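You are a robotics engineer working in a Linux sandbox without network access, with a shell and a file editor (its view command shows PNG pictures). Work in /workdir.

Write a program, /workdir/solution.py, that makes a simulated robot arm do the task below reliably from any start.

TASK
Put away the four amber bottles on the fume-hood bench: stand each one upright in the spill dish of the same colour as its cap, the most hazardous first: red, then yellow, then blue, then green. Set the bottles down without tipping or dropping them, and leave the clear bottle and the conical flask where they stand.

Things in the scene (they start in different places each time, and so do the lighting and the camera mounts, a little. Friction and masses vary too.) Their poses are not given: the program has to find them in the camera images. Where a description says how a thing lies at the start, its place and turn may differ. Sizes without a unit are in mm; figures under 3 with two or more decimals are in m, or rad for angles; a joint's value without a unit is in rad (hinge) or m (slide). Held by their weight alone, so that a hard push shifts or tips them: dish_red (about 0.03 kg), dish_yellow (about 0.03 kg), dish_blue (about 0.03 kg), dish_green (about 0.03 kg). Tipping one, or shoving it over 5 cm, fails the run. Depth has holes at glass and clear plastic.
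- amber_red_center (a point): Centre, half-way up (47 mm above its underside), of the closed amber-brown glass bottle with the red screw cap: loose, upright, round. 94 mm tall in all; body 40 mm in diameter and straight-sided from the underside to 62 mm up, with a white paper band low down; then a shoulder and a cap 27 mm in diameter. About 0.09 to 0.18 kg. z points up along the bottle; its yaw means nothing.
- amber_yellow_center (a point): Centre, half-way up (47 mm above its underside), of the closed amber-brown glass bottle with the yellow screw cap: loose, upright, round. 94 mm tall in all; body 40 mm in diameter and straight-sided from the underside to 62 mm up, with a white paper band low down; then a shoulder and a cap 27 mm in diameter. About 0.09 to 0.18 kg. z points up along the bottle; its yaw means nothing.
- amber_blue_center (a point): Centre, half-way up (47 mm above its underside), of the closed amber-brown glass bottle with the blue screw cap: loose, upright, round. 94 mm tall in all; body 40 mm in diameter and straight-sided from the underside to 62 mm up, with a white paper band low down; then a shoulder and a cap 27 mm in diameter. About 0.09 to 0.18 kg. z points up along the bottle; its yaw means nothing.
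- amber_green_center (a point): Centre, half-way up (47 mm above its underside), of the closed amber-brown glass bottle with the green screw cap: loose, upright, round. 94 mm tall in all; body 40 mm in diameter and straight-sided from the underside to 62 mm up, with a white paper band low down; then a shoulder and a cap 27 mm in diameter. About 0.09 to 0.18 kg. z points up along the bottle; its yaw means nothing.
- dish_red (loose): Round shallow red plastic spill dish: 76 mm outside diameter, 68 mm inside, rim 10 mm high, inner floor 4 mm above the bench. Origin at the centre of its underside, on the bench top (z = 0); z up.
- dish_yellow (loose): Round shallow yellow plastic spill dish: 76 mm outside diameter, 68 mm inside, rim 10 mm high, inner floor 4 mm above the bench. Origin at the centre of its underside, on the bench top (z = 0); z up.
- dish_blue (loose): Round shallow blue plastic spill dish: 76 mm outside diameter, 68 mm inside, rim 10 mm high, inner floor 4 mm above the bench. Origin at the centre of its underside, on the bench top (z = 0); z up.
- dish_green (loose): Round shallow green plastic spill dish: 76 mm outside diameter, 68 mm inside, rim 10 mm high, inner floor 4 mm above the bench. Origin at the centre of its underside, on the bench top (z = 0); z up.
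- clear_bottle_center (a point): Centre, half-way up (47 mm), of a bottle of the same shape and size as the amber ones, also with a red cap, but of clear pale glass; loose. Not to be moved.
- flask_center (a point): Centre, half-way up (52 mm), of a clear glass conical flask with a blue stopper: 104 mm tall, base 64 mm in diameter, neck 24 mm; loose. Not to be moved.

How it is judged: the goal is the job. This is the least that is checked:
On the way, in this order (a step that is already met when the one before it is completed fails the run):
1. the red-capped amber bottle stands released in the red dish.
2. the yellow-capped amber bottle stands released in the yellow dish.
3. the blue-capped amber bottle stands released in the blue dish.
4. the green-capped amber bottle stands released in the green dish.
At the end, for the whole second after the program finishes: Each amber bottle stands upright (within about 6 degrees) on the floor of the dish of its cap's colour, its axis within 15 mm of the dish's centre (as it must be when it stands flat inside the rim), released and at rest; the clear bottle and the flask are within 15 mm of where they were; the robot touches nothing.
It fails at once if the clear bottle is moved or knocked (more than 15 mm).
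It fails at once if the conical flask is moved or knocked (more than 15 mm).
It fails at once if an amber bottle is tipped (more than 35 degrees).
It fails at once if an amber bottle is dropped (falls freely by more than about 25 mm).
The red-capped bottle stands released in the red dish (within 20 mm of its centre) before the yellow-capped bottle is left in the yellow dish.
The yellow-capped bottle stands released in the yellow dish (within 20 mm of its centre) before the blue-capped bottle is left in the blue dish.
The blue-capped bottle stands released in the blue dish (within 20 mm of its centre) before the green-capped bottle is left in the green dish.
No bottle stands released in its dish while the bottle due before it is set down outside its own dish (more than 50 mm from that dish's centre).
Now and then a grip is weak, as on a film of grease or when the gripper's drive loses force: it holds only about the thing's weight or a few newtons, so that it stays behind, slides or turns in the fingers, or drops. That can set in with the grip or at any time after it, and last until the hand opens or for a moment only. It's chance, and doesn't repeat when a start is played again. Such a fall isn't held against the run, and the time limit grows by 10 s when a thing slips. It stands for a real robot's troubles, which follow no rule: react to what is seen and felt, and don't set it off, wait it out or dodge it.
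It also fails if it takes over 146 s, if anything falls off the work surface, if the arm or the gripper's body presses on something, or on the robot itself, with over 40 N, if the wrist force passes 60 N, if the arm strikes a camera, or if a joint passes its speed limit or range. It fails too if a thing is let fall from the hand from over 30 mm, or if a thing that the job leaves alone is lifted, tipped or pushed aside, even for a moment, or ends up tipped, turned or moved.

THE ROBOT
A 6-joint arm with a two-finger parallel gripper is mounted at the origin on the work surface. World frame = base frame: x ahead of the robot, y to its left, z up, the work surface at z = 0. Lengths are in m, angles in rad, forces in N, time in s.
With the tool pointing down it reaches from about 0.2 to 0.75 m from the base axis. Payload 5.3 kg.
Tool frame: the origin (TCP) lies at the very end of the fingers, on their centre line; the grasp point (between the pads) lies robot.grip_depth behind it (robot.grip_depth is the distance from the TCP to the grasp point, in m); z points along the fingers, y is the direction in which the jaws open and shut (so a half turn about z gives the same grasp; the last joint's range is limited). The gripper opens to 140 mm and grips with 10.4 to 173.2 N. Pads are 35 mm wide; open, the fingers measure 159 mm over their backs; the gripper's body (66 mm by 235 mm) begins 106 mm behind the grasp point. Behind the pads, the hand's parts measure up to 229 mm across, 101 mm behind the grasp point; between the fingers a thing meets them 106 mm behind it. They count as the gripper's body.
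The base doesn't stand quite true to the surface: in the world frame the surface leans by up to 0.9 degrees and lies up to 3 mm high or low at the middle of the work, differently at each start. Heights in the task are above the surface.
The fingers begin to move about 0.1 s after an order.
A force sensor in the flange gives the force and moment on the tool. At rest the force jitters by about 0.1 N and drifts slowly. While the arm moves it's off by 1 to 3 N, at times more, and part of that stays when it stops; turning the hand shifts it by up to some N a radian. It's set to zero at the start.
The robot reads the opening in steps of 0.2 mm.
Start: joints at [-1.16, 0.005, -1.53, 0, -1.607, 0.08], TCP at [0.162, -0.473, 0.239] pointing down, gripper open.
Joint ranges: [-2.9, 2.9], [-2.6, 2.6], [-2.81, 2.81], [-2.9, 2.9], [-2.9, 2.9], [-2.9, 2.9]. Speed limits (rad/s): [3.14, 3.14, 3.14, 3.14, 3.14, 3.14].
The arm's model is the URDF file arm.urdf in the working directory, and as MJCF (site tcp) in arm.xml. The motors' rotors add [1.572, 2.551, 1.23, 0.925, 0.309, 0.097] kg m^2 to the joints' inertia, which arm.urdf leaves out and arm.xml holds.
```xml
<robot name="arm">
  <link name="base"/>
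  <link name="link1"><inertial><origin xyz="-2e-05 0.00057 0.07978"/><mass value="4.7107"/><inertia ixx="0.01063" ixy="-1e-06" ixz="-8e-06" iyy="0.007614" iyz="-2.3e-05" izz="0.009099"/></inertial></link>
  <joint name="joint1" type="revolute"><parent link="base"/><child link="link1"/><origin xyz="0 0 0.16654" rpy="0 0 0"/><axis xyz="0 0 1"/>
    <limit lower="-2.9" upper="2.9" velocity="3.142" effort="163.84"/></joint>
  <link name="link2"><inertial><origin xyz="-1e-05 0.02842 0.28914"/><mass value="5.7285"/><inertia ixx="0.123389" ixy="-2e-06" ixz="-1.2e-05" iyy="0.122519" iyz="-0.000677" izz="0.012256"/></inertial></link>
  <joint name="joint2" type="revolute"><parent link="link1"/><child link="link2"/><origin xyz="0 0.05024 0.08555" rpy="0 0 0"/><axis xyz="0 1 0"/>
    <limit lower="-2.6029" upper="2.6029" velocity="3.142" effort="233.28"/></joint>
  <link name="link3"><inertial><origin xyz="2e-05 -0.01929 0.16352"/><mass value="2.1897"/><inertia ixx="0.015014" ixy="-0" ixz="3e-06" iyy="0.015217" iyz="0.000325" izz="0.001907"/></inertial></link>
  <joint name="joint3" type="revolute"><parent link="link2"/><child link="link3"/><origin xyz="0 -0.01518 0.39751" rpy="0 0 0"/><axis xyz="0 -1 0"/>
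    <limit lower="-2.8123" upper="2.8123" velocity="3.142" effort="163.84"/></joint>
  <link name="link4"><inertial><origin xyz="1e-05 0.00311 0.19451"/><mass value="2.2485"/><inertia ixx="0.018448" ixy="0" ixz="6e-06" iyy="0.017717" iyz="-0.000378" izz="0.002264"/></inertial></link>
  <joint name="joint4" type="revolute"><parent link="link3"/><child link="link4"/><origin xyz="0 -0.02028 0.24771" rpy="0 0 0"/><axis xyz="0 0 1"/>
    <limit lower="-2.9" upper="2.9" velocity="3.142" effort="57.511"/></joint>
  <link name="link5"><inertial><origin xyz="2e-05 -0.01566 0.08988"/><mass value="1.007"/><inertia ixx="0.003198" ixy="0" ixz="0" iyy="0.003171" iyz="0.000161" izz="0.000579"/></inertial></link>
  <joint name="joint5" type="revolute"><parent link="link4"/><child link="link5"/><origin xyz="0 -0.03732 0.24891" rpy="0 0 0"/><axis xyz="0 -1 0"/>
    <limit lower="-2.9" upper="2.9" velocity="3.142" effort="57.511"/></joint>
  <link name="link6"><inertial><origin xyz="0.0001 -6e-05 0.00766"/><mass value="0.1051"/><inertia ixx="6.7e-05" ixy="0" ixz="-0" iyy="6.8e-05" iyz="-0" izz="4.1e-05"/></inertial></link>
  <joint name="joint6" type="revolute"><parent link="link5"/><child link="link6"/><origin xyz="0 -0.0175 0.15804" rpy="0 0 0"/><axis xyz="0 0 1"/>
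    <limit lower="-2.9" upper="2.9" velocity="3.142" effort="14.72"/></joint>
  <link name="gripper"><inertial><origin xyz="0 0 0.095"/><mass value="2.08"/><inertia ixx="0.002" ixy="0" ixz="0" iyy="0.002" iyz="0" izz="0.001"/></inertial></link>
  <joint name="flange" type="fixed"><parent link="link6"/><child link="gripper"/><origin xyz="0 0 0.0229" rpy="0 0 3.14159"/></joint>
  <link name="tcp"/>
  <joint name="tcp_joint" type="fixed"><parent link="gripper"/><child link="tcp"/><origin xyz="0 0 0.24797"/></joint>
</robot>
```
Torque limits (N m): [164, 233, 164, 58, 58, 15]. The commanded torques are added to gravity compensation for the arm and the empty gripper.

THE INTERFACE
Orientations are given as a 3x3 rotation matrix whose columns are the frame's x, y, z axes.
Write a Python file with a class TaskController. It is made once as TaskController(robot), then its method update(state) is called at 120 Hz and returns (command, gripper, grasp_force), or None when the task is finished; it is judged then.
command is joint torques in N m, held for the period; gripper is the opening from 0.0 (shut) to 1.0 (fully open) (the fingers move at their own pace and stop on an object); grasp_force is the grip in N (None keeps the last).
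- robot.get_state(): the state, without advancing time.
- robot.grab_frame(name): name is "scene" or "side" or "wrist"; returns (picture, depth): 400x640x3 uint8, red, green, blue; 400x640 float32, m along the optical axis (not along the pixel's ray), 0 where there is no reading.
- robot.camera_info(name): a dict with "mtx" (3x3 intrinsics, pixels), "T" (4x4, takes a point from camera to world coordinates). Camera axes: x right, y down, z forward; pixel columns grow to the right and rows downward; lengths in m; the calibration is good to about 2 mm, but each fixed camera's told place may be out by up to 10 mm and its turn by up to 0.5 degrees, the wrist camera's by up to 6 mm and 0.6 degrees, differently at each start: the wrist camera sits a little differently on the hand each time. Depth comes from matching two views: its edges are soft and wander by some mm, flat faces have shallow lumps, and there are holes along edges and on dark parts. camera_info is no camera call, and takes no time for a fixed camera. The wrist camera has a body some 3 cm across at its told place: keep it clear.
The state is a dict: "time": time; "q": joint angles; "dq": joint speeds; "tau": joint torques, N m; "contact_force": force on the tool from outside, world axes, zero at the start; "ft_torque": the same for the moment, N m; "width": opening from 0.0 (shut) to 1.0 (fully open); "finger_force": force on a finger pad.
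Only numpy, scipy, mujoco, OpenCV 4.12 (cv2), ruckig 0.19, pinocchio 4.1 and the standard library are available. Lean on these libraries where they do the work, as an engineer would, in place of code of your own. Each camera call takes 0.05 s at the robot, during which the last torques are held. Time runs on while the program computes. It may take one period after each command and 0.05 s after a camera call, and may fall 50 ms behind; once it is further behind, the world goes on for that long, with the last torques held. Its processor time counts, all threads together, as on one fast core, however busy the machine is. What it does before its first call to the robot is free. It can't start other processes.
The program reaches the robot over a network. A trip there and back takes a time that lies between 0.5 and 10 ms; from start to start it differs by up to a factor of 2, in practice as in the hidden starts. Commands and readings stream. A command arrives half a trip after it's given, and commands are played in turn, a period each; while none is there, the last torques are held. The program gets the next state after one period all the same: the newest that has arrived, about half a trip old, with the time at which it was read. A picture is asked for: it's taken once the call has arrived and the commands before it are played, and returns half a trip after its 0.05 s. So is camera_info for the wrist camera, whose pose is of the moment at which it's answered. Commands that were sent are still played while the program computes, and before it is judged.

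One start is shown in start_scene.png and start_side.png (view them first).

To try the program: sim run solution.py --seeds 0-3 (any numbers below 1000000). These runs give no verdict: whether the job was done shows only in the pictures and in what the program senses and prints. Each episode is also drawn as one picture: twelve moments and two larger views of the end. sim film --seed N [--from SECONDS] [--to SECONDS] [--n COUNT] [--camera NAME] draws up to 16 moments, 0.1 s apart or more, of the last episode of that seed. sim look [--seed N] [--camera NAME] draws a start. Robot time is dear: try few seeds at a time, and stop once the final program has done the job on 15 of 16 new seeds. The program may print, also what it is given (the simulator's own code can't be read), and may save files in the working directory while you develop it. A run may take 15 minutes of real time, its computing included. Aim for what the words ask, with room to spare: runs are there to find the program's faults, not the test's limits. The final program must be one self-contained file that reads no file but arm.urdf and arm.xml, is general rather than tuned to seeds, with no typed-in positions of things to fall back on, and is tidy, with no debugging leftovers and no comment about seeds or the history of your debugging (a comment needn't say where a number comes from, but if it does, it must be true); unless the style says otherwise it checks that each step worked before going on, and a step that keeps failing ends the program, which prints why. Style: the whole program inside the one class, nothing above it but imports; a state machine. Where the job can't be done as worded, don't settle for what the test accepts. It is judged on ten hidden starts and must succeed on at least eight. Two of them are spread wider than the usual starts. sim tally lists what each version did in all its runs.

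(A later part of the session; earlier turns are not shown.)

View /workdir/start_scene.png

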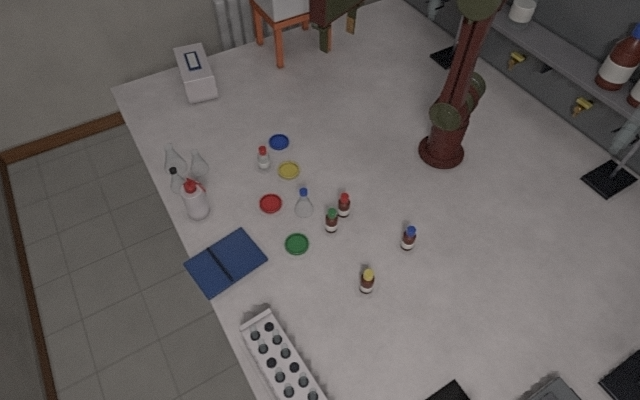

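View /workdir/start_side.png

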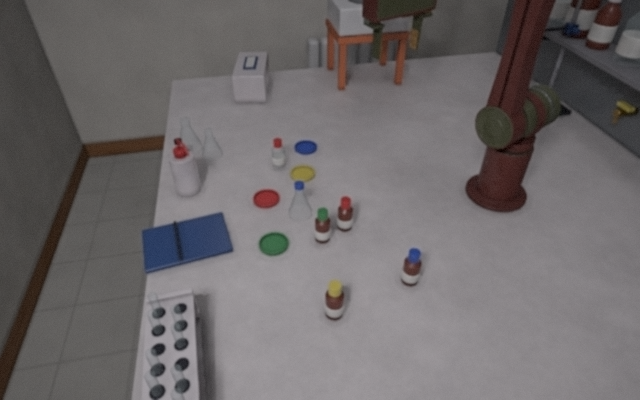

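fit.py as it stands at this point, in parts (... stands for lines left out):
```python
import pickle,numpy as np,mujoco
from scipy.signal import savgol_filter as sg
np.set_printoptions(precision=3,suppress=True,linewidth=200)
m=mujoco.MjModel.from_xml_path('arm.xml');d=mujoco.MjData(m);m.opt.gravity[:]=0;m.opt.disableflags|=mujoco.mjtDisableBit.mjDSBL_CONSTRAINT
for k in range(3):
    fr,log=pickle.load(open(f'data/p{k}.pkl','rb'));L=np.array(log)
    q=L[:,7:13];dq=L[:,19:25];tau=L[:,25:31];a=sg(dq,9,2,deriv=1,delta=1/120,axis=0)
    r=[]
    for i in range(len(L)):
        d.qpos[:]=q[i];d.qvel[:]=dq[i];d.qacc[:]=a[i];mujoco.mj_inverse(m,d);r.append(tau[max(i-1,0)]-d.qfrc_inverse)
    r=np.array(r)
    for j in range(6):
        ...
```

```bash
cd /workdir; cat > solution.py <<'E'
import itertools
import os
from types import SimpleNamespace

import cv2
import mujoco
import numpy as np
import ruckig
from scipy import sparse
from scipy.interpolate import CubicSpline
from scipy.ndimage import gaussian_filter1d
from scipy.optimize import least_squares
from scipy.sparse.csgraph import dijkstra
from scipy.spatial.transform import Rotation


class TaskController:
    """Stands each amber bottle in the dish of its cap's colour, most hazardous first.

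    A state machine: each state is a generator that yields once per control period
    and returns the name of the next state.

        survey -> select -> locate -> grasp -> carry -> set_down -> release -> locate ...
        select -> inspect -> finished, when no bottle is left
        carry -> slipped -> set_down, when the bottle moves in the fingers
        locate -> search -> locate, when the bottle is not where it was
        locate -> stand_up -> set_down, when it lies on its side

    Poses are 4x4 matrices in the bench frame: the world frame levelled to the bench top.
    A bottle's pose is the centre of its underside (base) and its unit axis.
    """

    ORDER = ("red", "yellow", "blue", "green")
    HUES = {"red": 0.0, "yellow": 48.0, "green": 135.0, "blue": 225.0}
    UP = np.array([0.0, 0.0, 1.0])

    # Things. Outlines are (radius, height); spheres that stand in for them are (height, radius).
    BOTTLE_OUTLINE = np.array([[0, 0], [0.02, 0], [0.02, 0.062], [0.0135, 0.072],
                               [0.0135, 0.094], [0, 0.094]])
    BOTTLE_RADIUS, BOTTLE_HEIGHT, FLASK_HEIGHT = 0.02, 0.094, 0.104
    BOTTLE_SPHERES = ((0.015, 0.021), (0.035, 0.021), (0.055, 0.021), (0.082, 0.017))
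    FLASK_SPHERES = ((0.008, 0.032), (0.03, 0.027), (0.05, 0.022), (0.07, 0.017), (0.093, 0.016))
    DISH_RADIUS, DISH_FLOOR, DISH_RIM = 0.038, 0.004, 0.010

    # Arm.
    STIFFNESS, DAMPING = 550.0, 38.0
    DRY_FRICTION = np.array([8.05, 16.3, 10.8, 4.15, 4.15, 0.75])
    VISCOUS_FRICTION = np.array([4.2, 4.2, 3.2, 1.5, 1.5, 0.49])
    TORQUE_LIMIT = np.array([164.0, 233.0, 164.0, 58.0, 58.0, 15.0])
    JOINT_MARGIN = 0.12
    JOINT_SPEED, JOINT_ACCELERATION = 1.9, 5.0
    # Paces: speed and acceleration of the TCP.
    FAST, STEADY, CARRY, CREEP = (0.6, 1.6), (0.2, 0.8), (0.14, 0.45), (0.014, 0.2)

    # Hand.
    STROKE, LOOK_OPENING, GRASP_OPENING = 0.14, 0.10, 0.062
    GRIP_FORCE, TOUCH_FORCE = 45.0, 4.0
    GRIP_HEIGHT = 0.038         # grasp point above the bottle's underside
    HOVER_HEIGHT = 0.15         # TCP when the hand is empty
    LOW_CARRY, HIGH_CARRY = 0.021, 0.125    # bottle's underside
    CARRY_RADIUS = 0.04         # round envelope of the fingers shut on a bottle
    MIN_CLEARANCE = 0.005
    WATCH_PERIOD = 0.17
    SLIP_SHIFT, SLIP_TURN = 0.005, np.radians(6)
    MAX_GRASPS, MAX_SEARCHES = 6, 4

    # Survey poses of the hand: x, y, z, yaw, outward lean.
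    SURVEY = ((0.45, -0.36, 0.27, -1.5, 0.15), (0.47, 0.0, 0.25, -1.5, 0.0),
              (0.60, 0.0, 0.28, 0.0, 0.4), (0.45, 0.36, 0.27, 1.5, 0.15),
              (0.47, 0.0, 0.25, 1.5, 0.0))
    WIDER_SURVEY = ((0.55, -0.28, 0.32, -0.5, 0.4), (0.30, -0.30, 0.32, -1.2, 0.3),
                    (0.36, 0.0, 0.30, 0.0, 0.2), (0.30, 0.35, 0.32, 1.2, 0.4),
                    (0.55, 0.30, 0.32, 0.5, 0.4))
    GRID_ORIGIN, GRID_SHAPE, GRID_STEP = np.array([0.0, -0.64]), (108, 161), 0.008

    def __init__(self, robot):
        cv2.setNumThreads(1)
        beside = os.path.join(os.path.dirname(globals().get("__file__", "")), "arm.xml")
        self.model = mujoco.MjModel.from_xml_path(beside if os.path.exists(beside) else "arm.xml")
        self.model.opt.gravity[:] = 0
        self.data = mujoco.MjData(self.model)
        self.grid_links = self.link_grid()
        self.bench_from_world = np.eye(4)

        self.robot = robot
        self.state = robot.get_state()
        self.q_ref = np.array(self.state["q"], float)
        self.dq_ref, self.ddq_ref = np.zeros(6), np.zeros(6)
        self.opening = self.STROKE
        self.coasting = False

        self.mount = self.rays = None   # wrist camera: pose on the hand, ray of each pixel
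        self.bottles, self.dishes, self.glassware = {}, {}, []
        self.clutter = np.zeros((0, 4))
        self.pending = list(self.ORDER)
        self.colour = None              # the bottle in work
        self.grasps = self.searches = 0
        self.held = self.held_seen = None   # its pose in the tool frame: planned, and as first seen
        self.floor = 0.0                # height at which it is expected to touch down

        self.states = {state.__name__: state for state in (
            self.survey, self.select, self.locate, self.grasp, self.carry, self.set_down,
            self.release, self.slipped, self.search, self.stand_up, self.inspect)}
        self.activity = self.survey()

    def update(self, state):
        self.state = state
        self.coasting = False
        while True:
            try:
                next(self.activity)
                return self.torque(), self.opening / self.STROKE, self.GRIP_FORCE
            except StopIteration as end:
                if end.value == "finished":
                    return None
                self.activity = self.states[end.value]()
            except RuntimeError as reason:
                self.say(f"giving up: {reason}")
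                return None

    def say(self, text):
        print(f"[{self.state['time']:5.1f} s] {text}")

    # ------------------------------------------------------------------ states

    def survey(self):
        """Look over the bench from several sides, calibrate the camera and map the things."""
        self.opening = 0.0
        yield from self.coast()
        info = self.robot.camera_info("wrist")
        self.mount = np.linalg.inv(self.fk(self.state["q"])) @ info["T"]
        rows, cols = np.mgrid[:400, :640]
        pixels = np.dstack([cols, rows, np.ones_like(rows)]).astype(np.float32)
        self.rays = cv2.transform(pixels, np.linalg.inv(info["mtx"]))

        views, missing = [], {(kind, c) for kind in ("bottle", "dish") for c in self.ORDER}
        for spot in self.SURVEY + self.WIDER_SURVEY:
            if len(views) >= len(self.SURVEY) and not missing:
                break
            yield from self.travel(self.hand_pose(spot[:3], *spot[3:]))
            view = yield from self.look(level=True)
            view.sightings = self.sight_caps(view) + self.sight_dishes(view)
            missing -= {name for name, _ in view.sightings}
            views.append(view)
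        if missing:
            raise RuntimeError(f"not found on the bench: {sorted(missing)}")
        self.calibrate(views)
        self.map_clutter(views)
        return "select"

    def select(self):
        yield
        if not self.pending:
            return "inspect"
        self.colour, self.grasps, self.searches = self.pending[0], 0, 0
        return "locate"

    def locate(self):
        """Look at the bottle from close above and decide what it still needs."""
        expected = self.centre(self.bottles[self.colour])
        self.opening = self.LOOK_OPENING
        yield from self.travel(self.viewpoint(expected))
        view = yield from self.look()
        self.refresh_dishes(view)
        bottle = self.find_bottle(view, self.colour)
        if bottle is None:
            return "search"
        self.bottles[self.colour] = bottle
        if self.in_dish(self.colour):
            self.say(f"{self.colour} bottle stands in its dish")
            self.pending.pop(0)
            return "select"
        self.grasps += 1
        if self.grasps > self.MAX_GRASPS:
            raise RuntimeError(f"{self.colour} bottle not in its dish after {self.MAX_GRASPS} tries")
        return "grasp" if self.tilt(bottle.axis) < np.radians(35) else "stand_up"

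    def grasp(self):
        """Take the standing bottle by its body from above."""
        bottle = self.bottles[self.colour]
        if self.tilt(bottle.axis) < np.radians(4):
            bottle.base = self.centre(bottle) - self.UP * self.BOTTLE_HEIGHT / 2
            bottle.axis = self.UP
        tip = bottle.base + bottle.axis * (self.GRIP_HEIGHT - self.robot.grip_depth)
        yaw, clearance = self.best_yaw(tip, self.yaw(self.hand()))
        if clearance < 0:
            raise RuntimeError(f"no room for the fingers beside the {self.colour} bottle")
        pose = self.hand_pose(tip, yaw)
        pose[:3, :3] = self.turn_between(self.UP, bottle.axis) @ pose[:3, :3]
        gripped = yield from self.take(pose)
        return "carry" if gripped else "release"

    def carry(self):
        """Lift the bottle and bring it over its dish, watching it on the way."""
        start, goal = self.bottles[self.colour].base[:2], self.dishes[self.colour]
        yaw = self.yaw(self.hand())
        tip = np.r_[goal, self.DISH_FLOOR + self.held.base[2]]
        goal_yaw, clearance = self.best_yaw(tip, yaw)
        if clearance < 0:
            raise RuntimeError(f"no room for the fingers at the {self.colour} dish")
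        poses = self.carry_path(start, goal, yaw, goal_yaw)
        for leg in (self.line(self.hand(), poses[0]), poses):
            if not (yield from self.follow(self.solve(leg), self.CARRY, self.bottle_slipped)):
                return "slipped"
        self.floor = self.DISH_FLOOR
        return "set_down"

    def set_down(self):
        """Lower the bottle until it is felt to touch, or is just past where it should."""
        base = self.moved(self.hand(), self.held).base
        gap = base[2] - self.floor
        if gap > 0.012:
            yield from self.shift([0, 0, 0.009 - gap], self.CARRY)
            gap = 0.009
        forces = []

        def touched():
            forces.append(self.state["contact_force"][2])
            yield from ()
            return len(forces) > 12 and forces[-1] - np.median(forces[-40:]) > self.TOUCH_FORCE

        yield from self.shift([0, 0, -max(gap, 0) - 0.003], self.CREEP, touched)
        self.bottles[self.colour] = self.moved(self.hand(), self.held)
        return "release"

    def release(self):
        """Open the fingers gently and draw the hand back."""
        yield from self.move_fingers(self.GRASP_OPENING)
        if self.width() < self.GRASP_OPENING - 0.005:
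            raise RuntimeError("the fingers do not open")
        self.held = None
        pose = self.hand()
        if self.tilt(-pose[:3, 2]) > np.radians(25):
            yield from self.shift(-0.06 * pose[:3, 2], self.STEADY)
        yield from self.shift([0, 0, max(self.HOVER_HEIGHT - self.hand()[2, 3], 0.01)], self.STEADY)
        return "locate"

    def slipped(self):
        """The bottle moved in the fingers: stand it down close by, to be gripped afresh."""
        self.say(f"{self.colour} bottle slipped in the fingers")
        held = yield from self.see_held()
        if held is None:
            self.bottles[self.colour] = self.moved(self.hand(), self.held)
            return "release"
        self.held = held
        base = self.moved(self.hand(), held).base
        spot, self.floor = self.nearest_rest(base)
        pose = self.holding(np.r_[spot, max(base[2], self.floor + 0.002)], self.yaw(self.hand()))
        poses = self.line(self.hand(), pose)
        if self.path_clearance(poses[::2], self.width()) > 0:
            yield from self.follow(self.solve(poses), self.CARRY)
        return "set_down"

    def search(self):
        """Look for a lost bottle from higher up: over its last place, then over the bench."""
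        self.searches += 1
        if self.searches <= self.MAX_SEARCHES:
            self.say(f"searching for the {self.colour} bottle")
            self.opening = 0.0
            x, y, _ = self.hand()[:3, 3]
            for spot in ((x, y, 0.27, np.arctan2(y, x), 0.25),) + self.SURVEY + self.WIDER_SURVEY:
                yield from self.travel(self.hand_pose(spot[:3], *spot[3:]))
                bottle = self.find_bottle((yield from self.look()), self.colour)
                if bottle is not None:
                    self.bottles[self.colour] = bottle
                    return "locate"
        raise RuntimeError(f"the {self.colour} bottle is lost")

    def stand_up(self):
        """Take a lying bottle with the hand leaning over its cap, and turn it upright."""
        self.say(f"{self.colour} bottle lies on its side")
        before = self.bottles[self.colour]
        yield from self.wait(0.4)
        bottle = self.find_bottle((yield from self.look()), self.colour)
        if bottle is None:
            return "search"
        self.bottles[self.colour] = bottle
        if np.linalg.norm(self.centre(bottle) - self.centre(before)) > 0.004:
            self.grasps -= 0.75     # still rolling: not a whole try
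            return "locate"
        plan = self.plan_stand_up(bottle)
        if plan is None:
            raise RuntimeError(f"no room to stand the {self.colour} bottle up")
        if not (yield from self.take(plan.grasp, plan.approach)):
            return "release"
        for leg in plan.legs:
            yield from self.follow(leg, self.STEADY, self.bottle_dropped)
            if self.width() < self.BOTTLE_RADIUS:
                return "release"
        self.floor = 0.0
        return "slipped" if (yield from self.bottle_slipped()) else "set_down"

    def inspect(self):
        """Draw back and look once more at all four bottles."""
        self.opening = 0.0
        unconfirmed = list(self.ORDER)
        while unconfirmed:
            due = unconfirmed[-1]
            yield from self.travel(self.viewpoint(self.centre(self.bottles[due]), 0.22))
            view = yield from self.look()
            for colour in list(unconfirmed):
                bottle = self.find_bottle(view, colour)
                if bottle is not None:
                    self.bottles[colour] = bottle
                    if self.in_dish(colour):
                        unconfirmed.remove(colour)
            if due in unconfirmed:
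                if self.opening:
                    raise RuntimeError(f"the {due} bottle no longer stands in its dish")
                self.opening = self.LOOK_OPENING
                yield from self.move_fingers(self.opening)
        self.say("all four bottles stand in their dishes")
        return "finished"

    # ------------------------------------------------------------------ handling

    def take(self, pose, approach=None):
        """Come in along the fingers to the pose and grip; tells whether the body is held."""
        self.opening = self.GRASP_OPENING
        if approach is None:
            approach = self.solve(self.line(self.backed_off(pose), pose))
        yield from self.travel_to_joints(approach[0])
        yield from self.move_fingers(self.GRASP_OPENING)
        rest = np.array(self.state["contact_force"])

        def bumped():
            yield from ()
            return np.linalg.norm(self.state["contact_force"] - rest) > 12.0

        if not (yield from self.follow(approach, self.STEADY, bumped)):
            self.say("the fingers met something on the way down")
            return False
        yield from self.move_fingers(2 * self.BOTTLE_RADIUS - 0.006)
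        self.opening = 0.0
        yield from self.wait(0.25)
        self.held = self.moved(np.linalg.inv(self.hand()), self.bottles[self.colour])
        self.held.base[1] = 0.0     # the jaws centre it
        self.held_seen = yield from self.see_held()
        if self.held_seen is None or abs(self.width() - 2 * self.BOTTLE_RADIUS) > 0.004:
            self.say(f"no sound grip on the {self.colour} bottle")
            return False
        self.watched_at = self.state["time"]
        return True

    def bottle_dropped(self):
        yield from ()
        return self.width() < self.BOTTLE_RADIUS

    def bottle_slipped(self):
        """Tells whether the bottle has moved in the fingers, by the opening and by sight."""
        if self.width() < 2 * self.BOTTLE_RADIUS - 0.004:
            return True
        if self.state["time"] - self.watched_at < self.WATCH_PERIOD:
            return False
        self.watched_at = self.state["time"]
        held = yield from self.see_held()
        return (held is None
                or np.linalg.norm(self.centre(held) - self.centre(self.held_seen)) > self.SLIP_SHIFT
                or held.axis @ self.held_seen.axis < np.cos(self.SLIP_TURN))

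    def in_dish(self, colour):
        bottle = self.bottles[colour]
        return (self.tilt(bottle.axis) < np.radians(4.5)
                and abs(bottle.base[2] - self.DISH_FLOOR) < 0.005
                and np.linalg.norm(bottle.base[:2] - self.dishes[colour]) < 0.012)

    # ------------------------------------------------------------------ planning

    def obstacles(self):
        """Everything but the bottle in work, as spheres (x, y, z, radius)."""
        spheres = [np.r_[b.base + b.axis * height, radius]
                   for colour, b in self.bottles.items() if colour != self.colour
                   for height, radius in self.BOTTLE_SPHERES]
        spheres += [np.r_[xy, height, radius]
                    for xy, shape in self.glassware for height, radius in shape]
        return np.vstack([np.reshape(spheres, (-1, 4)), self.clutter])

    def clearance(self, pose, opening, spheres):
        """Least distance from the fingers, hand, camera and wrist to the spheres and the bench."""
        centres = np.array([[0, 0, -0.056], [0, 0, -0.175], self.mount[:3, 3], [0, 0, -0.37]])
        halves = np.array([[0.019, opening / 2 + 0.014, 0.056], [0.035, 0.118, 0.073],
                           [0.022, 0.022, 0.022], [0.06, 0.06, 0.12]])
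        lowest = pose[2, 3] + centres @ pose[2, :3] - halves @ np.abs(pose[2, :3])
        gap = min(lowest[0] + 0.02, lowest[1:].min())
        local = (spheres[:, :3] - pose[:3, 3]) @ pose[:3, :3]
        outside = np.maximum(np.abs(local[:, None] - centres) - halves, 0)
        return np.min(np.linalg.norm(outside, axis=2) - spheres[:, 3:], initial=gap)

    def path_clearance(self, poses, opening):
        spheres = self.obstacles()
        return min(self.clearance(pose, opening, spheres) for pose in poses)

    def best_yaw(self, tip, near):
        """The yaw that leaves the fingers most room at the tip, turning little from `near`."""
        spheres = self.obstacles()
        spheres = spheres[np.linalg.norm(spheres[:, :2] - tip[:2], axis=1) < 0.2]
        yaws = np.arctan2(tip[1], tip[0]) + np.linspace(-2.3, 2.3, 47)
        gaps = np.array([self.clearance(self.hand_pose(tip, yaw), self.GRASP_OPENING, spheres)
                         for yaw in yaws])
        best = np.argmax(np.minimum(gaps, 0.035) - 0.003 * np.abs(yaws - near))
        return yaws[best], gaps[best]

    def viewpoint(self, point, height=HOVER_HEIGHT):
        """A hand pose over the point, already turned for grasping there."""
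        reach = np.hypot(*point[:2])
        xy = point[:2] * np.clip(reach, 0.22, 0.74) / reach
        here = self.hand()
        if np.linalg.norm(xy - here[:2, 3]) < 0.005:
            return self.hand_pose(np.r_[xy, height], self.yaw(here))
        yaw, _ = self.best_yaw(np.r_[xy, self.GRIP_HEIGHT - self.robot.grip_depth], self.yaw(here))
        return self.hand_pose(np.r_[xy, height], yaw)

    def link_grid(self):
        """Pairs of neighbouring cells of the planning grid, and their distances."""
        index = np.arange(np.prod(self.GRID_SHAPE)).reshape(self.GRID_SHAPE)
        pairs = ((index[:-1], index[1:], 1), (index[:, :-1], index[:, 1:], 1),
                 (index[:-1, :-1], index[1:, 1:], 2 ** 0.5), (index[:-1, 1:], index[1:, :-1], 2 ** 0.5))
        return np.hstack([[a.ravel(), b.ravel(), np.full(a.size, d)] for a, b, d in pairs])

    def room_map(self, discs):
        """Distance of each grid cell from the nearest disc (x, y, radius)."""
        free = np.ones(self.GRID_SHAPE, np.uint8)
        for x, y, radius in discs:
            row, col = (np.array([x, y]) - self.GRID_ORIGIN) / self.GRID_STEP * 16
            cv2.circle(free, (int(col), int(row)), int(radius / self.GRID_STEP * 16), 0, -1, shift=4)
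        return cv2.distanceTransform(free, cv2.DIST_L2, cv2.DIST_MASK_PRECISE) * self.GRID_STEP

    def grid_points(self):
        return np.indices(self.GRID_SHAPE).reshape(2, -1).T * self.GRID_STEP + self.GRID_ORIGIN

    def route(self, start, goal):
        """A smooth way over the bench that goes round the things, other dishes included."""
        spheres = self.obstacles()
        under_hand = np.where(spheres[:, 2] > 0.125, 0.08, 0.0)
        room = self.room_map(np.c_[spheres[:, :2], spheres[:, 3] + under_hand]).ravel()
        dish_room = self.room_map([(*xy, self.DISH_RADIUS) for colour, xy in self.dishes.items()
                                   if colour != self.colour]).ravel()
        points = self.grid_points()
        reach = np.linalg.norm(points, axis=1)
        cost = (1 + 60 * np.clip(1 - (room - self.CARRY_RADIUS) / 0.05, 0, None) ** 3
                + 3 * np.clip(1 - dish_room / 0.045, 0, None) + 100 * ((reach < 0.25) | (reach > 0.72)))
        a, b = self.grid_links[:2].astype(int)
        graph = sparse.csr_matrix((self.grid_links[2] * (cost[a] + cost[b]), (a, b)), (len(cost),) * 2)
        cell, last = (np.linalg.norm(points - end, axis=1).argmin() for end in (start, goal))
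        _, toward = dijkstra(graph, directed=False, indices=last, return_predecessors=True)
        way = [start]
        while cell != last:
            cell = toward[cell]
            way.append(points[cell])
        way = self.resampled(np.array(way[:max(1, len(way) - 1)] + [goal]), 0.005)
        chord = np.linspace(start, goal, len(way))
        bend = way - chord
        mirrored = np.vstack([bend, -bend[-2:0:-1]])    # odd extension: smoothing keeps the ends
        return self.resampled(chord + gaussian_filter1d(mirrored, 4, axis=0, mode="wrap")[:len(way)], 0.01)

    def carry_path(self, start, goal, yaw, goal_yaw):
        """Hand poses that carry the bottle low round the things, or over them if hemmed in."""
        way = self.route(start, goal)
        yaws = np.linspace(yaw, goal_yaw, len(way))
        poses = [self.holding(np.r_[xy, self.LOW_CARRY], a) for xy, a in zip(way, yaws)]
        if self.path_clearance(poses, 2 * self.BOTTLE_RADIUS) > self.MIN_CLEARANCE:
            return poses
        return [self.holding(np.r_[xy, self.HIGH_CARRY], a) for xy, a in zip(way, yaws)]

    def nearest_rest(self, base):
        """The closest place, and its floor height, where a bottle at `base` can stand flat."""
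        own = self.dishes[self.colour]
        airborne = base[2] > self.DISH_RIM + 0.003
        offset = np.linalg.norm(base[:2] - own)
        if offset < 0.012 or (airborne and offset < 0.065):
            return (own if airborne else base[:2]), self.DISH_FLOOR
        if not airborne:
            return base[:2], 0.0
        spots = self.free_spots(base[:2], 0.005)
        close = np.linalg.norm(spots[0] - base[:2]) < self.GRID_STEP
        return (base[:2] if close else spots[0]), 0.0

    def free_spots(self, near, margin):
        """Bare places on the bench with room for the fingers, nearest first."""
        room = np.minimum(
            self.room_map(self.obstacles()[:, [0, 1, 3]]) - self.CARRY_RADIUS,
            self.room_map([(*xy, self.DISH_RADIUS) for xy in self.dishes.values()]) - self.BOTTLE_RADIUS)
        points = self.grid_points()
        reach = np.linalg.norm(points, axis=1)
        points = points[(room.ravel() > margin) & (reach > 0.27) & (reach < 0.7)]
        return points[np.argsort(np.linalg.norm(points - near, axis=1))]

    def plan_stand_up(self, bottle):
        """A slanted grasp of a lying bottle, and the moves that bring it upright over bare bench."""
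        across = np.cross(self.UP, bottle.axis)
        across /= np.linalg.norm(across)
        spots = self.free_spots(self.centre(bottle)[:2], 0.035)[[0, 40, 200]]
        for lean, side in itertools.product(np.radians([45, 32, 20, 58]), (-1, 1)):
            fingers = -np.cos(lean) * np.cross(bottle.axis, across) - np.sin(lean) * bottle.axis
            grasp = np.eye(4)
            grasp[:3, :3] = np.c_[np.cross(side * across, fingers), side * across, fingers]
            middle = bottle.base + bottle.axis * self.GRIP_HEIGHT
            lowest = 0.004 + 0.0175 * np.sqrt(1 - fingers[2] ** 2)
            grasp[:3, 3] = middle + fingers * min(self.robot.grip_depth, (lowest - middle[2]) / fingers[2])
            way_in = self.line(self.backed_off(grasp), grasp)
            if self.path_clearance(way_in[::3] + [grasp], self.GRASP_OPENING) < self.MIN_CLEARANCE:
                continue
            approach = self.solve(way_in, self.seed(way_in[0]), strict=False)
            if approach is None:
                continue
            held = self.moved(np.linalg.inv(grasp), bottle)
            upright = self.turn_between(bottle.axis, self.UP) @ grasp[:3, :3]
            for height, spot, swing in itertools.product((0.03, 0.14), spots, (0, 0.8, -0.8, 1.6, -1.6)):
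                lifted, end = grasp.copy(), np.eye(4)
                lifted[2, 3] += height
                end[:3, :3] = Rotation.from_rotvec(swing * self.UP).as_matrix() @ upright
                end[:3, 3] = np.r_[spot, height - 0.005] - end[:3, :3] @ held.base
                legs = self.stand_up_legs(approach[-1], held, [grasp, lifted, end], height)
                if legs is not None:
                    return SimpleNamespace(grasp=grasp, approach=approach, legs=legs)
        return None

    def stand_up_legs(self, q, held, corners, height):
        """Joint paths through the corner poses, if they and the way down and out are all clear."""
        down = corners[-1].copy()
        down[2, 3] -= height - 0.005
        out = down.copy()
        out[:3, 3] -= 0.06 * down[:3, 2]
        above = out.copy()
        above[2, 3] = self.HOVER_HEIGHT
        spheres, legs = self.obstacles(), []
        stops = corners + [down, out, above]
        if min(self.clearance(pose, self.GRASP_OPENING, spheres) for pose in stops[1:]) < self.MIN_CLEARANCE:
            return None
        for first, second in zip(stops, stops[1:]):
            poses = self.line(first, second)
            for pose in poses[1::3] if len(legs) < 3 else ():
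                middle = self.centre(self.moved(pose, held))
                ends = middle + np.outer([-0.03, 0, 0.03], pose[:3, :3] @ held.axis)
                gaps = np.linalg.norm(spheres[:, None, :3] - ends, axis=2) - spheres[:, 3:]
                if (len(legs) and gaps.min(initial=1) < self.BOTTLE_RADIUS + self.MIN_CLEARANCE
                        or self.clearance(pose, 2 * self.BOTTLE_RADIUS, spheres) < self.MIN_CLEARANCE):
                    return None
            legs.append(self.solve(poses, q, strict=False))
            if legs[-1] is None:
                return None
            q = legs[-1][-1]
        return legs[:2]

    # ------------------------------------------------------------------ seeing

    def snapshot(self):
        """A wrist picture, its points in the camera frame and a mask of the trustworthy ones."""
        yield from self.coast()
        picture, depth = self.robot.grab_frame("wrist")
        window = np.ones((3, 3), np.uint8)
        step = cv2.dilate(depth, window) - cv2.erode(np.where(depth > 0, depth, np.float32(9)), window)
        return picture, self.rays * depth[..., None], (depth > 0) & (step < 0.035 * depth)

    def look(self, level=False):
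        """A view of the bench; with `level`, placed by the bench plane that it shows itself."""
        picture, cloud, solid = yield from self.snapshot()
        hand = self.fk(self.state["q"])
        camera = hand @ self.mount
        sample = self.apply(camera, cloud[::6, ::6][solid[::6, ::6]])
        on_bench = np.abs(sample[:, 2]) < 0.025
        if on_bench.sum() < 200:
            raise RuntimeError("the wrist camera does not see the bench")
        if level:
            rows = np.c_[sample[:, :2], np.ones(len(sample))]
            for tolerance in (0.008, 0.004, 0.003, 0.003):
                plane = np.linalg.lstsq(rows[on_bench], sample[on_bench, 2], rcond=None)[0]
                on_bench = np.abs(rows @ plane - sample[:, 2]) < tolerance
            camera = self.levelling(plane) @ camera
        grey = np.median(picture[::6, ::6][solid[::6, ::6]][on_bench], axis=0)
        balanced = cv2.transform(picture, np.diag(grey.min() / grey))
        hsv = cv2.cvtColor(balanced, cv2.COLOR_RGB2HSV)
        return SimpleNamespace(hand=hand, camera=camera, points=cv2.transform(cloud, camera[:3]),
                               solid=solid, seen=cloud[..., 2] > 0, hue=hsv[..., 0] * 2.0,
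                               saturation=hsv[..., 1] / 255.0)

    def hue_match(self, hue, colour):
        return np.abs((hue - self.HUES[colour] + 180) % 360 - 180) < (22 if colour in ("red", "yellow") else 40)

    def cap_colour(self, hue, saturation):
        """The colour of most of the pixels, leaving out those washed out by glare."""
        votes = {colour: np.sum(self.hue_match(hue, colour) & (saturation > 0.25)) for colour in self.ORDER}
        colour = max(votes, key=votes.get)
        return colour if votes[colour] > max(4, 0.1 * len(hue)) else None

    @staticmethod
    def blobs(mask, least):
        """Pixel indices of each connected patch of the mask that has at least `least` pixels."""
        mask = cv2.morphologyEx(mask.astype(np.uint8), cv2.MORPH_OPEN, np.ones((3, 3), np.uint8))
        _, labels, stats, _ = cv2.connectedComponentsWithStats(mask)
        for label, (x, y, w, h, area) in enumerate(stats):
            if label and area >= least:
                rows, cols = np.nonzero(labels[y:y + h, x:x + w] == label)
                yield rows + y, cols + x

    def sight_caps(self, view):
        """Standing bottles and flasks, found by their caps: a list of (name, point on the bench)."""
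        height = view.points[..., 2]
        near_taller = cv2.dilate((view.seen & (height > 0.125)).astype(np.uint8), np.ones((7, 7), np.uint8))
        raised = view.solid & (height > 0.012) & (height < 0.11)
        points, hue, saturation = view.points[raised], view.hue[raised], view.saturation[raised]
        found = []
        for blob in self.blobs(view.seen & (height > 0.084) & (height < 0.115), 35):
            top = np.percentile(height[blob], 75)
            face = view.points[blob][height[blob] > top - 0.003]
            xy = face[:, :2].mean(axis=0)
            spread = np.linalg.norm(face[:, :2].std(axis=0))
            if near_taller[blob].any() or not 0.005 < spread < 0.013 or np.hypot(*xy) > 0.9:
                continue
            if top > (self.BOTTLE_HEIGHT + self.FLASK_HEIGHT) / 2:
                found.append((("flask", None), np.r_[xy, 0]))
                continue
            near = np.linalg.norm(points[:, :2] - xy, axis=1) < 0.027
            cap = near & (points[:, 2] > 0.078)
            shoulder = near & (points[:, 2] > 0.045) & (points[:, 2] < 0.068)
            colour = self.cap_colour(hue[cap], saturation[cap])
            if shoulder.sum() < 0.15 * cap.sum() or colour is None:     # clear glass gives no depth
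                found.append((("clear", None), np.r_[xy, 0]))
                continue
            fit = least_squares(lambda p: self.off_bottle(points[near], np.r_[p, 0], self.UP), xy,
                                loss="cauchy", f_scale=0.0015, max_nfev=12)
            found.append((("bottle", colour), np.r_[fit.x, 0]))
        return found

    def sight_dishes(self, view):
        """Dishes, found by colour and round outline: a list of (name, point on the bench)."""
        low = ~view.seen | (np.abs(view.points[..., 2] - 0.005) < 0.013)
        coloured = low & (view.saturation > 0.2)
        hue = view.hue[coloured]
        found = []
        for colour in self.ORDER:
            mask = np.zeros(coloured.shape, np.uint8)
            mask[coloured] = self.hue_match(hue, colour)
            mask = cv2.morphologyEx(mask, cv2.MORPH_OPEN, np.ones((3, 3), np.uint8))
            for contour in cv2.findContours(mask, cv2.RETR_EXTERNAL, cv2.CHAIN_APPROX_NONE)[0]:
                if len(contour) < 50:
                    continue
                rays = self.rays[contour[:, 0, 1], contour[:, 0, 0]] @ view.camera[:3, :3].T
                eye = view.camera[:3, 3]
                edge = (eye + rays * (0.6 * self.DISH_RIM - eye[2]) / rays[:, 2:])[:, :2]
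                xy, radius = cv2.minEnclosingCircle(edge.astype(np.float32))
                if abs(radius - self.DISH_RADIUS) > 0.008:
                    continue
                fit = least_squares(lambda p: np.linalg.norm(edge - p, axis=1) - self.DISH_RADIUS, xy,
                                    loss="cauchy", f_scale=0.0015, max_nfev=12)
                spokes = edge[np.abs(fit.fun) < 0.003] - fit.x
                sectors = np.unique(np.floor(np.arctan2(spokes[:, 1], spokes[:, 0]) / np.pi * 12))
                if len(sectors) >= 17:
                    found.append((("dish", colour), np.r_[fit.x, 0]))
        return found

    def refresh_dishes(self, view):
        """Follow a dish that has been nudged."""
        for (_, colour), point in self.sight_dishes(view):
            if (0.003 < np.linalg.norm(point[:2] - self.dishes[colour]) < 0.06
                    and np.linalg.norm(point[:2] - view.hand[:2, 3]) < 0.12):
                self.dishes[colour] = point[:2]

    def calibrate(self, views):
        """Fit the camera's mount, the bench plane and the things' places to all the views."""
        tracks = []     # sightings of one thing: (name, view index, point)
        for index, view in enumerate(views):
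            for name, point in view.sightings:
                for track in tracks:
                    if np.linalg.norm(track[0][2] - point) < 0.033 and (
                            (track[0][0][0] == "dish") == (name[0] == "dish")):
                        track.append((name, index, point))
                        break
                else:
                    tracks.append([(name, index, point)])
        marks = [[s for s in track if s[0][0] in ("bottle", "dish")] for track in tracks]
        marks = [track for track in marks if len(track) > 1]
        if len(marks) < 3:
            raise RuntimeError("too few things seen twice to calibrate the camera")
        owner = np.array([i for i, track in enumerate(marks) for _ in track])
        averaging = (owner[:, None] == owner) / np.bincount(owner)[owner]
        samples = [(index, point) for track in marks for _, index, point in track]
        samples += [(index, np.r_[view.camera[:2, 3] + offset, 0]) for index, view in enumerate(views)
                    for offset in itertools.product((-0.15, 0.15), repeat=2)]
        hands = np.array([views[index].hand for index, _ in samples])
        seen = np.array([np.linalg.solve(views[index].camera, np.r_[point, 1]) for index, point in samples])

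        def mount(p):
            change = np.eye(4)
            change[:3, :3], change[:3, 3] = Rotation.from_rotvec(p[:3]).as_matrix(), p[3:6]
            return self.mount @ change

        def misfit(p):
            points = (self.levelling(p[6:]) @ hands @ mount(p) @ seen[..., None])[:, :3, 0]
            places = points[:len(owner), :2]
            return np.r_[(places - averaging @ places).ravel(), 2 * points[len(owner):, 2],
                         0.03 * p[:3], 0.1 * p[3:6]]

        fit = least_squares(misfit, np.zeros(9), loss="soft_l1", f_scale=0.001, max_nfev=15)
        if np.median(np.abs(fit.fun[:2 * len(owner)])) > 0.003:
            raise RuntimeError("the survey views do not agree")
        self.mount, self.bench_from_world = mount(fit.x), self.levelling(fit.x[6:])
        for view in views:
            view.correction = self.bench_from_world @ view.hand @ self.mount @ np.linalg.inv(view.camera)

        for track in sorted(tracks, key=len, reverse=True):
            names = [name for name, _, _ in track]
            amber = [name for name in names if name[0] == "bottle"]
            kind, colour = max(amber or names, key=names.count)
            xy = np.median([self.apply(views[index].correction, point)[:2]
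                            for name, index, point in track if name == (kind, colour)], axis=0)
            if kind == "dish":
                self.dishes.setdefault(colour, xy)
            elif kind == "bottle" and colour not in self.bottles:
                self.bottles[colour] = SimpleNamespace(base=np.r_[xy, 0], axis=self.UP)
            else:
                self.glassware.append((xy, self.FLASK_SPHERES if kind == "flask" else self.BOTTLE_SPHERES))
        if len(self.bottles) < 4 or len(self.dishes) < 4:
            raise RuntimeError("the bottles and dishes cannot be told apart")

    def map_clutter(self, views):
        """Keep whatever else stands on the bench, as small spheres."""
        known = np.array([b.base[:2] for b in self.bottles.values()] + [xy for xy, _ in self.glassware])
        points = np.vstack([
            self.apply(view.correction, view.points[::2, ::2][
                (view.solid & (view.points[..., 2] > 0.016) & (view.points[..., 2] < 0.23))[::2, ::2]])
            for view in views])
        points = points[np.linalg.norm(points[:, :2], axis=1) < 0.92]
        points = points[np.linalg.norm(points[:, None, :2] - known, axis=2).min(axis=1) > 0.04]
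        cells, counts = np.unique(np.round(points / 0.02).astype(int), axis=0, return_counts=True)
        cells = cells[counts > 3] * 0.02
        self.clutter = np.c_[cells, np.full(len(cells), 0.014)]

    def off_bottle(self, points, base, axis):
        """Signed distance of each point from the surface of a bottle."""
        along = (points - base) @ axis
        out = np.linalg.norm(points - base - np.outer(along, axis), axis=1)
        starts, edges = self.BOTTLE_OUTLINE[:-1], np.diff(self.BOTTLE_OUTLINE, axis=0)
        offsets = np.c_[out, along][:, None] - starts
        share = np.clip((offsets * edges).sum(axis=2) / (edges ** 2).sum(axis=1), 0, 1)
        distance = np.linalg.norm(offsets - share[..., None] * edges, axis=2).min(axis=1)
        wall = self.BOTTLE_OUTLINE[1:-1]
        return np.where(out < np.interp(along, wall[:, 1], wall[:, 0], 0, 0), -distance, distance)

    def fit_bottle(self, points, guess):
        """The bottle pose near the guess that fits the points; `fit` is the share on its surface."""
        points = points[::len(points) // 300 + 1].astype(float)
        sideways = np.linalg.svd(guess.axis[None])[2][1:]

        def pose(p):
            axis = guess.axis + 20 * p[3:] @ sideways
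            axis /= np.linalg.norm(axis)
            return self.centre(guess) + p[:3] - axis * self.BOTTLE_HEIGHT / 2, axis

        p = np.zeros(5)
        for scale in (0.006, 0.0015):
            result = least_squares(lambda p: self.off_bottle(points, *pose(p)), p,
                                   loss="soft_l1" if scale > 0.002 else "cauchy", f_scale=scale,
                                   max_nfev=8, ftol=1e-3)
            p = result.x
        base, axis = pose(p)
        return SimpleNamespace(base=base, axis=axis, fit=np.mean(np.abs(result.fun) < 0.0025))

    def find_bottle(self, view, colour):
        """The pose, standing or lying, of the amber bottle with this cap, or None."""
        height = view.points[..., 2]
        mask = view.solid & (height > 0.014) & (height < 0.115)
        others = [b.base[:2] for c, b in self.bottles.items() if c != colour]
        for xy in others + [xy for xy, _ in self.glassware]:
            mask[mask] = np.linalg.norm(view.points[mask][:, :2] - xy, axis=1) > 0.025
        last = self.centre(self.bottles[colour])
        blobs = sorted(self.blobs(mask, 120),
                       key=lambda blob: np.linalg.norm(view.points[blob].mean(axis=0) - last))
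        points, hue, saturation = view.points[mask], view.hue[mask], view.saturation[mask]
        for blob in blobs[:4]:
            middle = view.points[blob].mean(axis=0)
            if np.ptp(view.points[blob], axis=0).max() > 0.13:
                continue
            near = np.linalg.norm(points[:, :2] - middle[:2], axis=1) < 0.065
            fits = [self.fit_bottle(points[near], guess) for guess in self.pose_guesses(points[near])]
            bottle = max(fits, key=lambda b: b.fit)
            along = (points - bottle.base) @ bottle.axis
            cap = near & (along > 0.078)
            if (bottle.fit > 0.7 and np.mean(along[near] < 0.068) > 0.2
                    and self.cap_colour(hue[cap], saturation[cap]) == colour):
                return bottle
        return None

    def pose_guesses(self, points):
        """Rough poses for the bottle that the points belong to: standing, or lying either way."""
        top = np.percentile(points[:, 2], 97)
        if top > 0.07:
            xy = points[points[:, 2] > top - 0.008, :2].mean(axis=0)
            return [SimpleNamespace(base=np.r_[xy, top - self.BOTTLE_HEIGHT], axis=self.UP)]
        xy = points[:, :2].mean(axis=0)
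        axis = np.r_[np.linalg.eigh(np.cov(points[:, :2].T))[1][:, 1], 0]
        middle = np.r_[xy, top - self.BOTTLE_RADIUS]
        return [SimpleNamespace(base=middle - way * 0.043, axis=way) for way in (axis, -axis)]

    def see_held(self):
        """The pose of the bottle between the fingers, in the tool frame, or None."""
        if self.width() < self.BOTTLE_RADIUS:
            return None
        _, cloud, solid = yield from self.snapshot()
        points = self.apply(self.mount, cloud[::2, ::2][(solid & (cloud[..., 2] < 0.33))[::2, ::2]])
        points = points[(np.abs(points[:, 1]) < self.width() / 2 - 0.004)
                        & (np.abs(points[:, 0]) < 0.075) & (points[:, 2] > -0.092)]
        points = points[self.apply(self.fk(self.state["q"]), points)[:, 2] > 0.013]
        if len(points) < 60:
            return None
        held = self.fit_bottle(points, self.held)
        return held if held.fit > 0.6 else None

    # ------------------------------------------------------------------ geometry

    @staticmethod
    def apply(pose, points):
        return points @ pose[:3, :3].T + pose[:3, 3]

    def moved(self, pose, bottle):
        return SimpleNamespace(base=self.apply(pose, bottle.base), axis=pose[:3, :3] @ bottle.axis)

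    def centre(self, bottle):
        return bottle.base + bottle.axis * self.BOTTLE_HEIGHT / 2

    @staticmethod
    def tilt(axis):
        return np.arccos(np.clip(axis[2], -1, 1))

    @staticmethod
    def turn_between(first, second):
        return Rotation.align_vectors([second], [first])[0].as_matrix()

    def levelling(self, plane):
        """The transform that takes the plane z = a x + b y + c to z = 0."""
        pose = np.eye(4)
        pose[:3, :3] = Rotation.from_rotvec([-plane[1], plane[0], 0]).as_matrix()
        pose[2, 3] = -plane[2]
        return pose

    @staticmethod
    def hand_pose(tip, yaw, lean=0.0):
        """Fingers down, with the camera's side toward `yaw`, leaning out to that side."""
        pose = np.eye(4)
        pose[:3, :3] = Rotation.from_euler("ZYX", [yaw, -lean, np.pi]).as_matrix()
        pose[:3, 3] = tip
        return pose

    @staticmethod
    def yaw(pose):
        """The hand's yaw, counted within half a turn of the way the arm points."""
        azimuth = np.arctan2(pose[1, 3], pose[0, 3])
        return azimuth + (np.arctan2(pose[0, 1], -pose[1, 1]) - azimuth + np.pi) % (2 * np.pi) - np.pi

    def holding(self, base, yaw):
        """The hand pose that holds the bottle upright with its underside at `base`."""
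        pose = self.hand_pose(base, yaw, np.arctan2(self.held.axis[0], -self.held.axis[2]))
        pose[:3, 3] -= pose[:3, :3] @ self.held.base
        return pose

    def backed_off(self, pose):
        """The pose drawn back along the fingers to hovering height."""
        back = pose.copy()
        back[:3, 3] += pose[:3, 2] * (self.HOVER_HEIGHT - pose[2, 3]) / pose[2, 2]
        return back

    @staticmethod
    def line(first, second):
        """Closely spaced poses on the straight way from one pose to another."""
        turn = Rotation.from_matrix(second[:3, :3] @ first[:3, :3].T).as_rotvec()
        count = 4 + int(np.linalg.norm(second[:3, 3] - first[:3, 3]) / 0.015 + np.linalg.norm(turn) / 0.12)
        shares = np.linspace(0, 1, count)
        poses = first + shares[:, None, None] * (second - first)
        poses[:, :3, :3] = Rotation.from_rotvec(np.outer(shares, turn)).as_matrix() @ first[:3, :3]
        return list(poses)

    @staticmethod
    def resampled(way, spacing):
        length = np.r_[0, np.cumsum(np.linalg.norm(np.diff(way, axis=0), axis=1))]
        marks = np.linspace(0, length[-1], 4 + int(length[-1] / spacing))
        return np.column_stack([np.interp(marks, length, column) for column in way.T])

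    # ------------------------------------------------------------------ moving

    def fk(self, q):
        self.data.qpos[:] = q
        mujoco.mj_kinematics(self.model, self.data)
        pose = np.eye(4)
        pose[:3, :3], pose[:3, 3] = self.data.site_xmat[0].reshape(3, 3), self.data.site_xpos[0]
        return self.bench_from_world @ pose

    def hand(self):
        return self.fk(self.q_ref)

    def width(self):
        return self.state["width"] * self.STROKE

    def seed(self, pose):
        """Elbow-up joint angles from which to solve for the pose."""
        azimuth = np.arctan2(pose[1, 3], pose[0, 3])
        return np.array([azimuth, 0.0, -1.6, 0.0, -1.55, azimuth - self.yaw(pose)])

    def ik(self, pose, q):
        """Joint angles near q that reach the pose within the joint ranges, or None."""
        q, jacobian = q.copy(), np.zeros((6, 6))
        for _ in range(40):
            now = self.fk(q)
            error = np.array([pose[:3, 3] - now[:3, 3], cv2.Rodrigues(pose[:3, :3] @ now[:3, :3].T)[0][:, 0]])
            if np.abs(error).max() < 2e-5:
                return q if np.all(np.abs(q) < self.model.jnt_range[:, 1] - self.JOINT_MARGIN) else None
            mujoco.mj_comPos(self.model, self.data)
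            mujoco.mj_jacSite(self.model, self.data, jacobian[:3], jacobian[3:], 0)
            error = (error @ self.bench_from_world[:3, :3]).ravel()
            step = np.linalg.solve(jacobian.T @ jacobian + 1e-6 * np.eye(6), jacobian.T @ error)
            q += step / max(1, np.abs(step).max() / 0.3)
        return None

    def solve(self, poses, q=None, strict=True):
        """An unbroken joint path through the poses, from the joint angles q or the present ones."""
        path = [self.q_ref if q is None else q]
        for pose in poses:
            q = self.ik(pose, path[-1])
            if q is None or (len(path) > 1 and np.abs(q - path[-1]).max() > 0.8):
                if strict:
                    raise RuntimeError(f"the arm cannot reach {pose[:3, 3].round(3)}")
                return None
            path.append(q)
        return np.array(path[1:])

    def travel(self, pose):
        yield from self.travel_to_joints(self.solve([pose], self.seed(pose))[0])

    def travel_to_joints(self, goal):
        """Move the empty hand through the air, arching higher if something is in the way."""
        if np.abs(goal - self.q_ref).max() < 0.002:
            return
        ends = (self.hand(), self.fk(goal))
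        wanted = min(0.02, self.path_clearance(ends, self.opening) - 0.002)
        shares = np.linspace(0, 1, 13)[:, None]
        for arch in (0.0, 0.12, 0.25, 0.4):
            path = self.q_ref + shares * (goal - self.q_ref)
            path[:, 1:3] += np.sin(np.pi * shares) * arch * np.array([-0.5, 0.5])
            if self.path_clearance([self.fk(q) for q in path], self.opening) >= wanted:
                yield from self.follow(path, self.FAST)
                return
        raise RuntimeError("no clear way for the hand")

    def shift(self, offset, pace, guard=None):
        goal = self.hand()
        goal[:3, 3] += offset
        return (yield from self.follow(self.solve(self.line(self.hand(), goal)), pace, guard))

    def follow(self, path, pace, guard=None):
        """Run along a joint path and come to rest; stops short and returns False if the guard fires."""
        steps = len(path) - 1
        spline = CubicSpline(np.linspace(0, 1, steps + 1), path)
        tips = np.array([self.fk(q)[:3, 3] for q in path])
        length = np.linalg.norm(np.diff(tips, axis=0), axis=1).max() * steps + 1e-4
        sweep = np.abs(np.diff(path, axis=0)).max() * steps + 1e-4
        ease = 1.0 if pace == self.FAST else 0.5
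        acceleration = min(pace[1] / length, ease * self.JOINT_ACCELERATION / sweep)
        plan, timing = ruckig.InputParameter(1), ruckig.Trajectory(1)
        plan.target_position = [1.0]
        plan.max_velocity = [min(pace[0] / length, ease * self.JOINT_SPEED / sweep)]
        plan.max_acceleration, plan.max_jerk = [acceleration], [10 * acceleration]
        ruckig.Ruckig(1).calculate(plan, timing)

        yield from self.coast()
        yield
        began, whole = self.state["time"], True

        def sample():
            progress = timing.at_time(min(self.state["time"] - began, timing.duration))
            (s,), (rate,), (change,) = progress
            s = min(s, 1.0)
            self.q_ref, self.dq_ref = spline(s), spline(s, 1) * rate
            self.ddq_ref = spline(s, 1) * change + spline(s, 2) * rate ** 2
            return progress

        while self.state["time"] - began < timing.duration:
            sample()
            fired = whole and guard is not None and (yield from guard())
            self.state = self.robot.get_state() if guard == self.bottle_slipped else self.state
            progress = sample()
            if fired:
                plan.current_position, plan.current_velocity, plan.current_acceleration = progress
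                plan.control_interface = ruckig.ControlInterface.Velocity
                plan.max_acceleration, plan.max_jerk = [2.5 * acceleration], [50 * acceleration]
                ruckig.Ruckig(1).calculate(plan, timing)
                began, whole = self.state["time"], False
            yield
        sample()
        self.dq_ref, self.ddq_ref = np.zeros(6), np.zeros(6)
        yield from self.settle()
        return whole

    def settle(self):
        yield from self.wait(0.06)
        deadline = self.state["time"] + 0.5
        while np.abs(self.state["dq"]).max() > 0.008 and self.state["time"] < deadline:
            yield
        if np.abs(self.state["q"] - self.q_ref).max() > 0.03:
            raise RuntimeError("the arm is held back from its path")
        yield from self.coast()

    def move_fingers(self, opening):
        """Bring the fingers to the opening at a gentle pace."""
        start, began = self.width(), self.state["time"]
        if abs(start - opening) < 0.002:
            self.opening = opening
            return
        while (share := (self.state["time"] - began) * 0.08 / abs(opening - start)) < 1:
            self.opening = start + share * (opening - start)
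            yield
        self.opening = opening
        deadline = self.state["time"] + (0.8 if opening > start else 0.15)
        while abs(self.width() - opening) > 0.002 and self.state["time"] < deadline:
            yield

    def wait(self, seconds):
        until = self.state["time"] + seconds
        while self.state["time"] < until:
            yield

    def coast(self):
        """Give one command without feedback, which is safe to hold through a camera call or a long sum."""
        self.coasting = True
        yield

    def torque(self):
        """Computed torque with friction compensation; the robot adds gravity's share."""
        error, rate_error = self.q_ref - self.state["q"], self.dq_ref - self.state["dq"]
        if self.coasting:
            error = rate_error = np.zeros(6)
        self.data.qpos[:], self.data.qvel[:] = self.state["q"], self.dq_ref
        mujoco.mj_forward(self.model, self.data)
        inertial = np.zeros(6)
        mujoco.mj_mulM(self.model, self.data, inertial,
                       self.ddq_ref + self.STIFFNESS * error + self.DAMPING * rate_error)
        friction = (0.95 * self.DRY_FRICTION * np.tanh((self.dq_ref + 6 * error) / 0.006)
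                    + self.VISCOUS_FRICTION * self.dq_ref)
        return np.clip(inertial + self.data.qfrc_bias + friction, -self.TORQUE_LIMIT, self.TORQUE_LIMIT)
E
cat > devtail.py <<'E'

import pickle, time, traceback
np.set_printoptions(precision=4,suppress=True,linewidth=200)
Base=TaskController
class TaskController(Base):
    def __init__(s,r):
        s.fr=[];s.log=[];s.cur='survey';s.hl=[]
        g=r.grab_frame
        class P:
            grip_depth=r.grip_depth
            get_state=staticmethod(r.get_state);camera_info=staticmethod(r.camera_info)
            def grab_frame(_,n):
                f=g(n); s.fr.append(dict(im=f[0],de=f[1],q=np.array(s.state['q']),t=s.state['time'],st=s.cur,w=s.state['width'])); return f
        super().__init__(P())
        def wrap(n,f):
            def h():
                s.cur=n; s.trail.append(f"{n}@{s.state['time']:.1f}"); return (yield from f())
            return h
        s.trail=[]; s.states={n:wrap(n,f) for n,f in s.states.items()}
    def calibrate(s,v):
        m=s.mount.copy(); super().calibrate(v); d=np.linalg.inv(m)@s.mount
        s.cal=f"cal mm {d[:3,3]*1e3} deg {np.degrees(Rotation.from_matrix(d[:3,:3]).as_rotvec())} bench {s.bench_from_world[2]} n {[len(x.sightings) for x in v]} glass {[(g[0],len(g[1])) for g in s.glassware]}"
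        print(s.cal)
    def find_bottle(s,v,c):
        b=super().find_bottle(v,c)
        if s.cur!='inspect': print(f"  {s.state['time']:.1f} find",c,None if b is None else f"{b.base} d={(b.base-s.bottles[c].base)*1e3} tilt {np.degrees(s.tilt(b.axis)):.1f} fit {b.fit:.2f} offdish {np.linalg.norm(b.base[:2]-s.dishes[c])*1e3:.1f}")
        return b
    def see_held(s):
        h=yield from super().see_held()
        s.hl.append(np.r_[s.state['time'],s.width(),s.state['finger_force'],(np.r_[s.centre(h),h.axis,h.fit] if h else np.zeros(7))]); return h
    def carry_path(s,*a):
        p=super().carry_path(*a); print(f"  path z {p[0][2,3]:.3f} n {len(p)} clr {s.path_clearance(p,.04):.3f}"); return p
    def update(s,st):
        t=time.process_time()
        try: r=super().update(st)
        except Exception: traceback.print_exc(); print(traceback.format_exc()); r=None
        if r is None:
            print(' '.join(s.trail))
            keep=[f for i,f in enumerate(s.fr) if f['st']!='carry' or i%4==0 or s.fr[min(i+3,len(s.fr)-1)]['st']not in('carry',)]
            n='data/r%d.pkl'%len(os.listdir('data')); print(n)
            pickle.dump(dict(fr=keep,log=np.array(s.log),hl=np.array(s.hl),**{k:getattr(s,k) for k in('mount','rays','bench_from_world','bottles','dishes','glassware','clutter')}),open(n,'wb')); return None
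        s.log.append(np.r_[s.state['time'],s.q_ref,s.state['q'],s.dq_ref,s.state['dq'],r[0],st['contact_force'],st['width'],r[1],st['finger_force'],time.process_time()-t,(s.fk(s.state['q'])[:3,3]),s.hand()[:3,3]])
        return r
E
cat > off.py <<'E'
import pickle,numpy as np,time,solution
from types import SimpleNamespace as NS
np.set_printoptions(precision=4,suppress=True,linewidth=200)
def drain(g):
    try:
        while True: next(g)
    except StopIteration as e: return e.value
class R:
    grip_depth=.0115
    def get_state(s): return dict(q=np.array([-1.16,0.005,-1.53,0,-1.607,.08]),time=0,width=1)
    def grab_frame(s,n): return s.f['im'],s.f['de']
def make():
    r=R();return r,solution.TaskController(r)
if __name__=='__main__':
  for k in range(3):
    fr,_=pickle.load(open(f'data/p{k}.pkl','rb'));r,c=make()
    c.mount=np.linalg.inv(fr[2]['H'])@fr[2]['T'];v,u=np.mgrid[:400,:640];c.rays=(np.dstack([u,v,u*0+1])@np.linalg.inv(fr[2]['K']).T).astype(np.float32)
    V=[]
    for f in fr[2:7]:
        r.f=f;c.state['q']=f['q'];t=time.process_time();w=drain(c.look(True));w.sightings=c.sight_caps(w)+c.sight_dishes(w);V.append(w);print(round(time.process_time()-t,3),[(n[0][0]+str(n[1])[0],p[:2]) for n,p in w.sightings])
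    try: c.calibrate(V)
    except RuntimeError as e: print(e)
    print(c.mount[:3,3],c.bench_from_world[2])
  for sp in c.SURVEY+c.WIDER_SURVEY:
    p=c.hand_pose(sp[:3],*sp[3:]);print(c.ik(p,c.seed(p)),c.yaw(p))
E
python off.py
```

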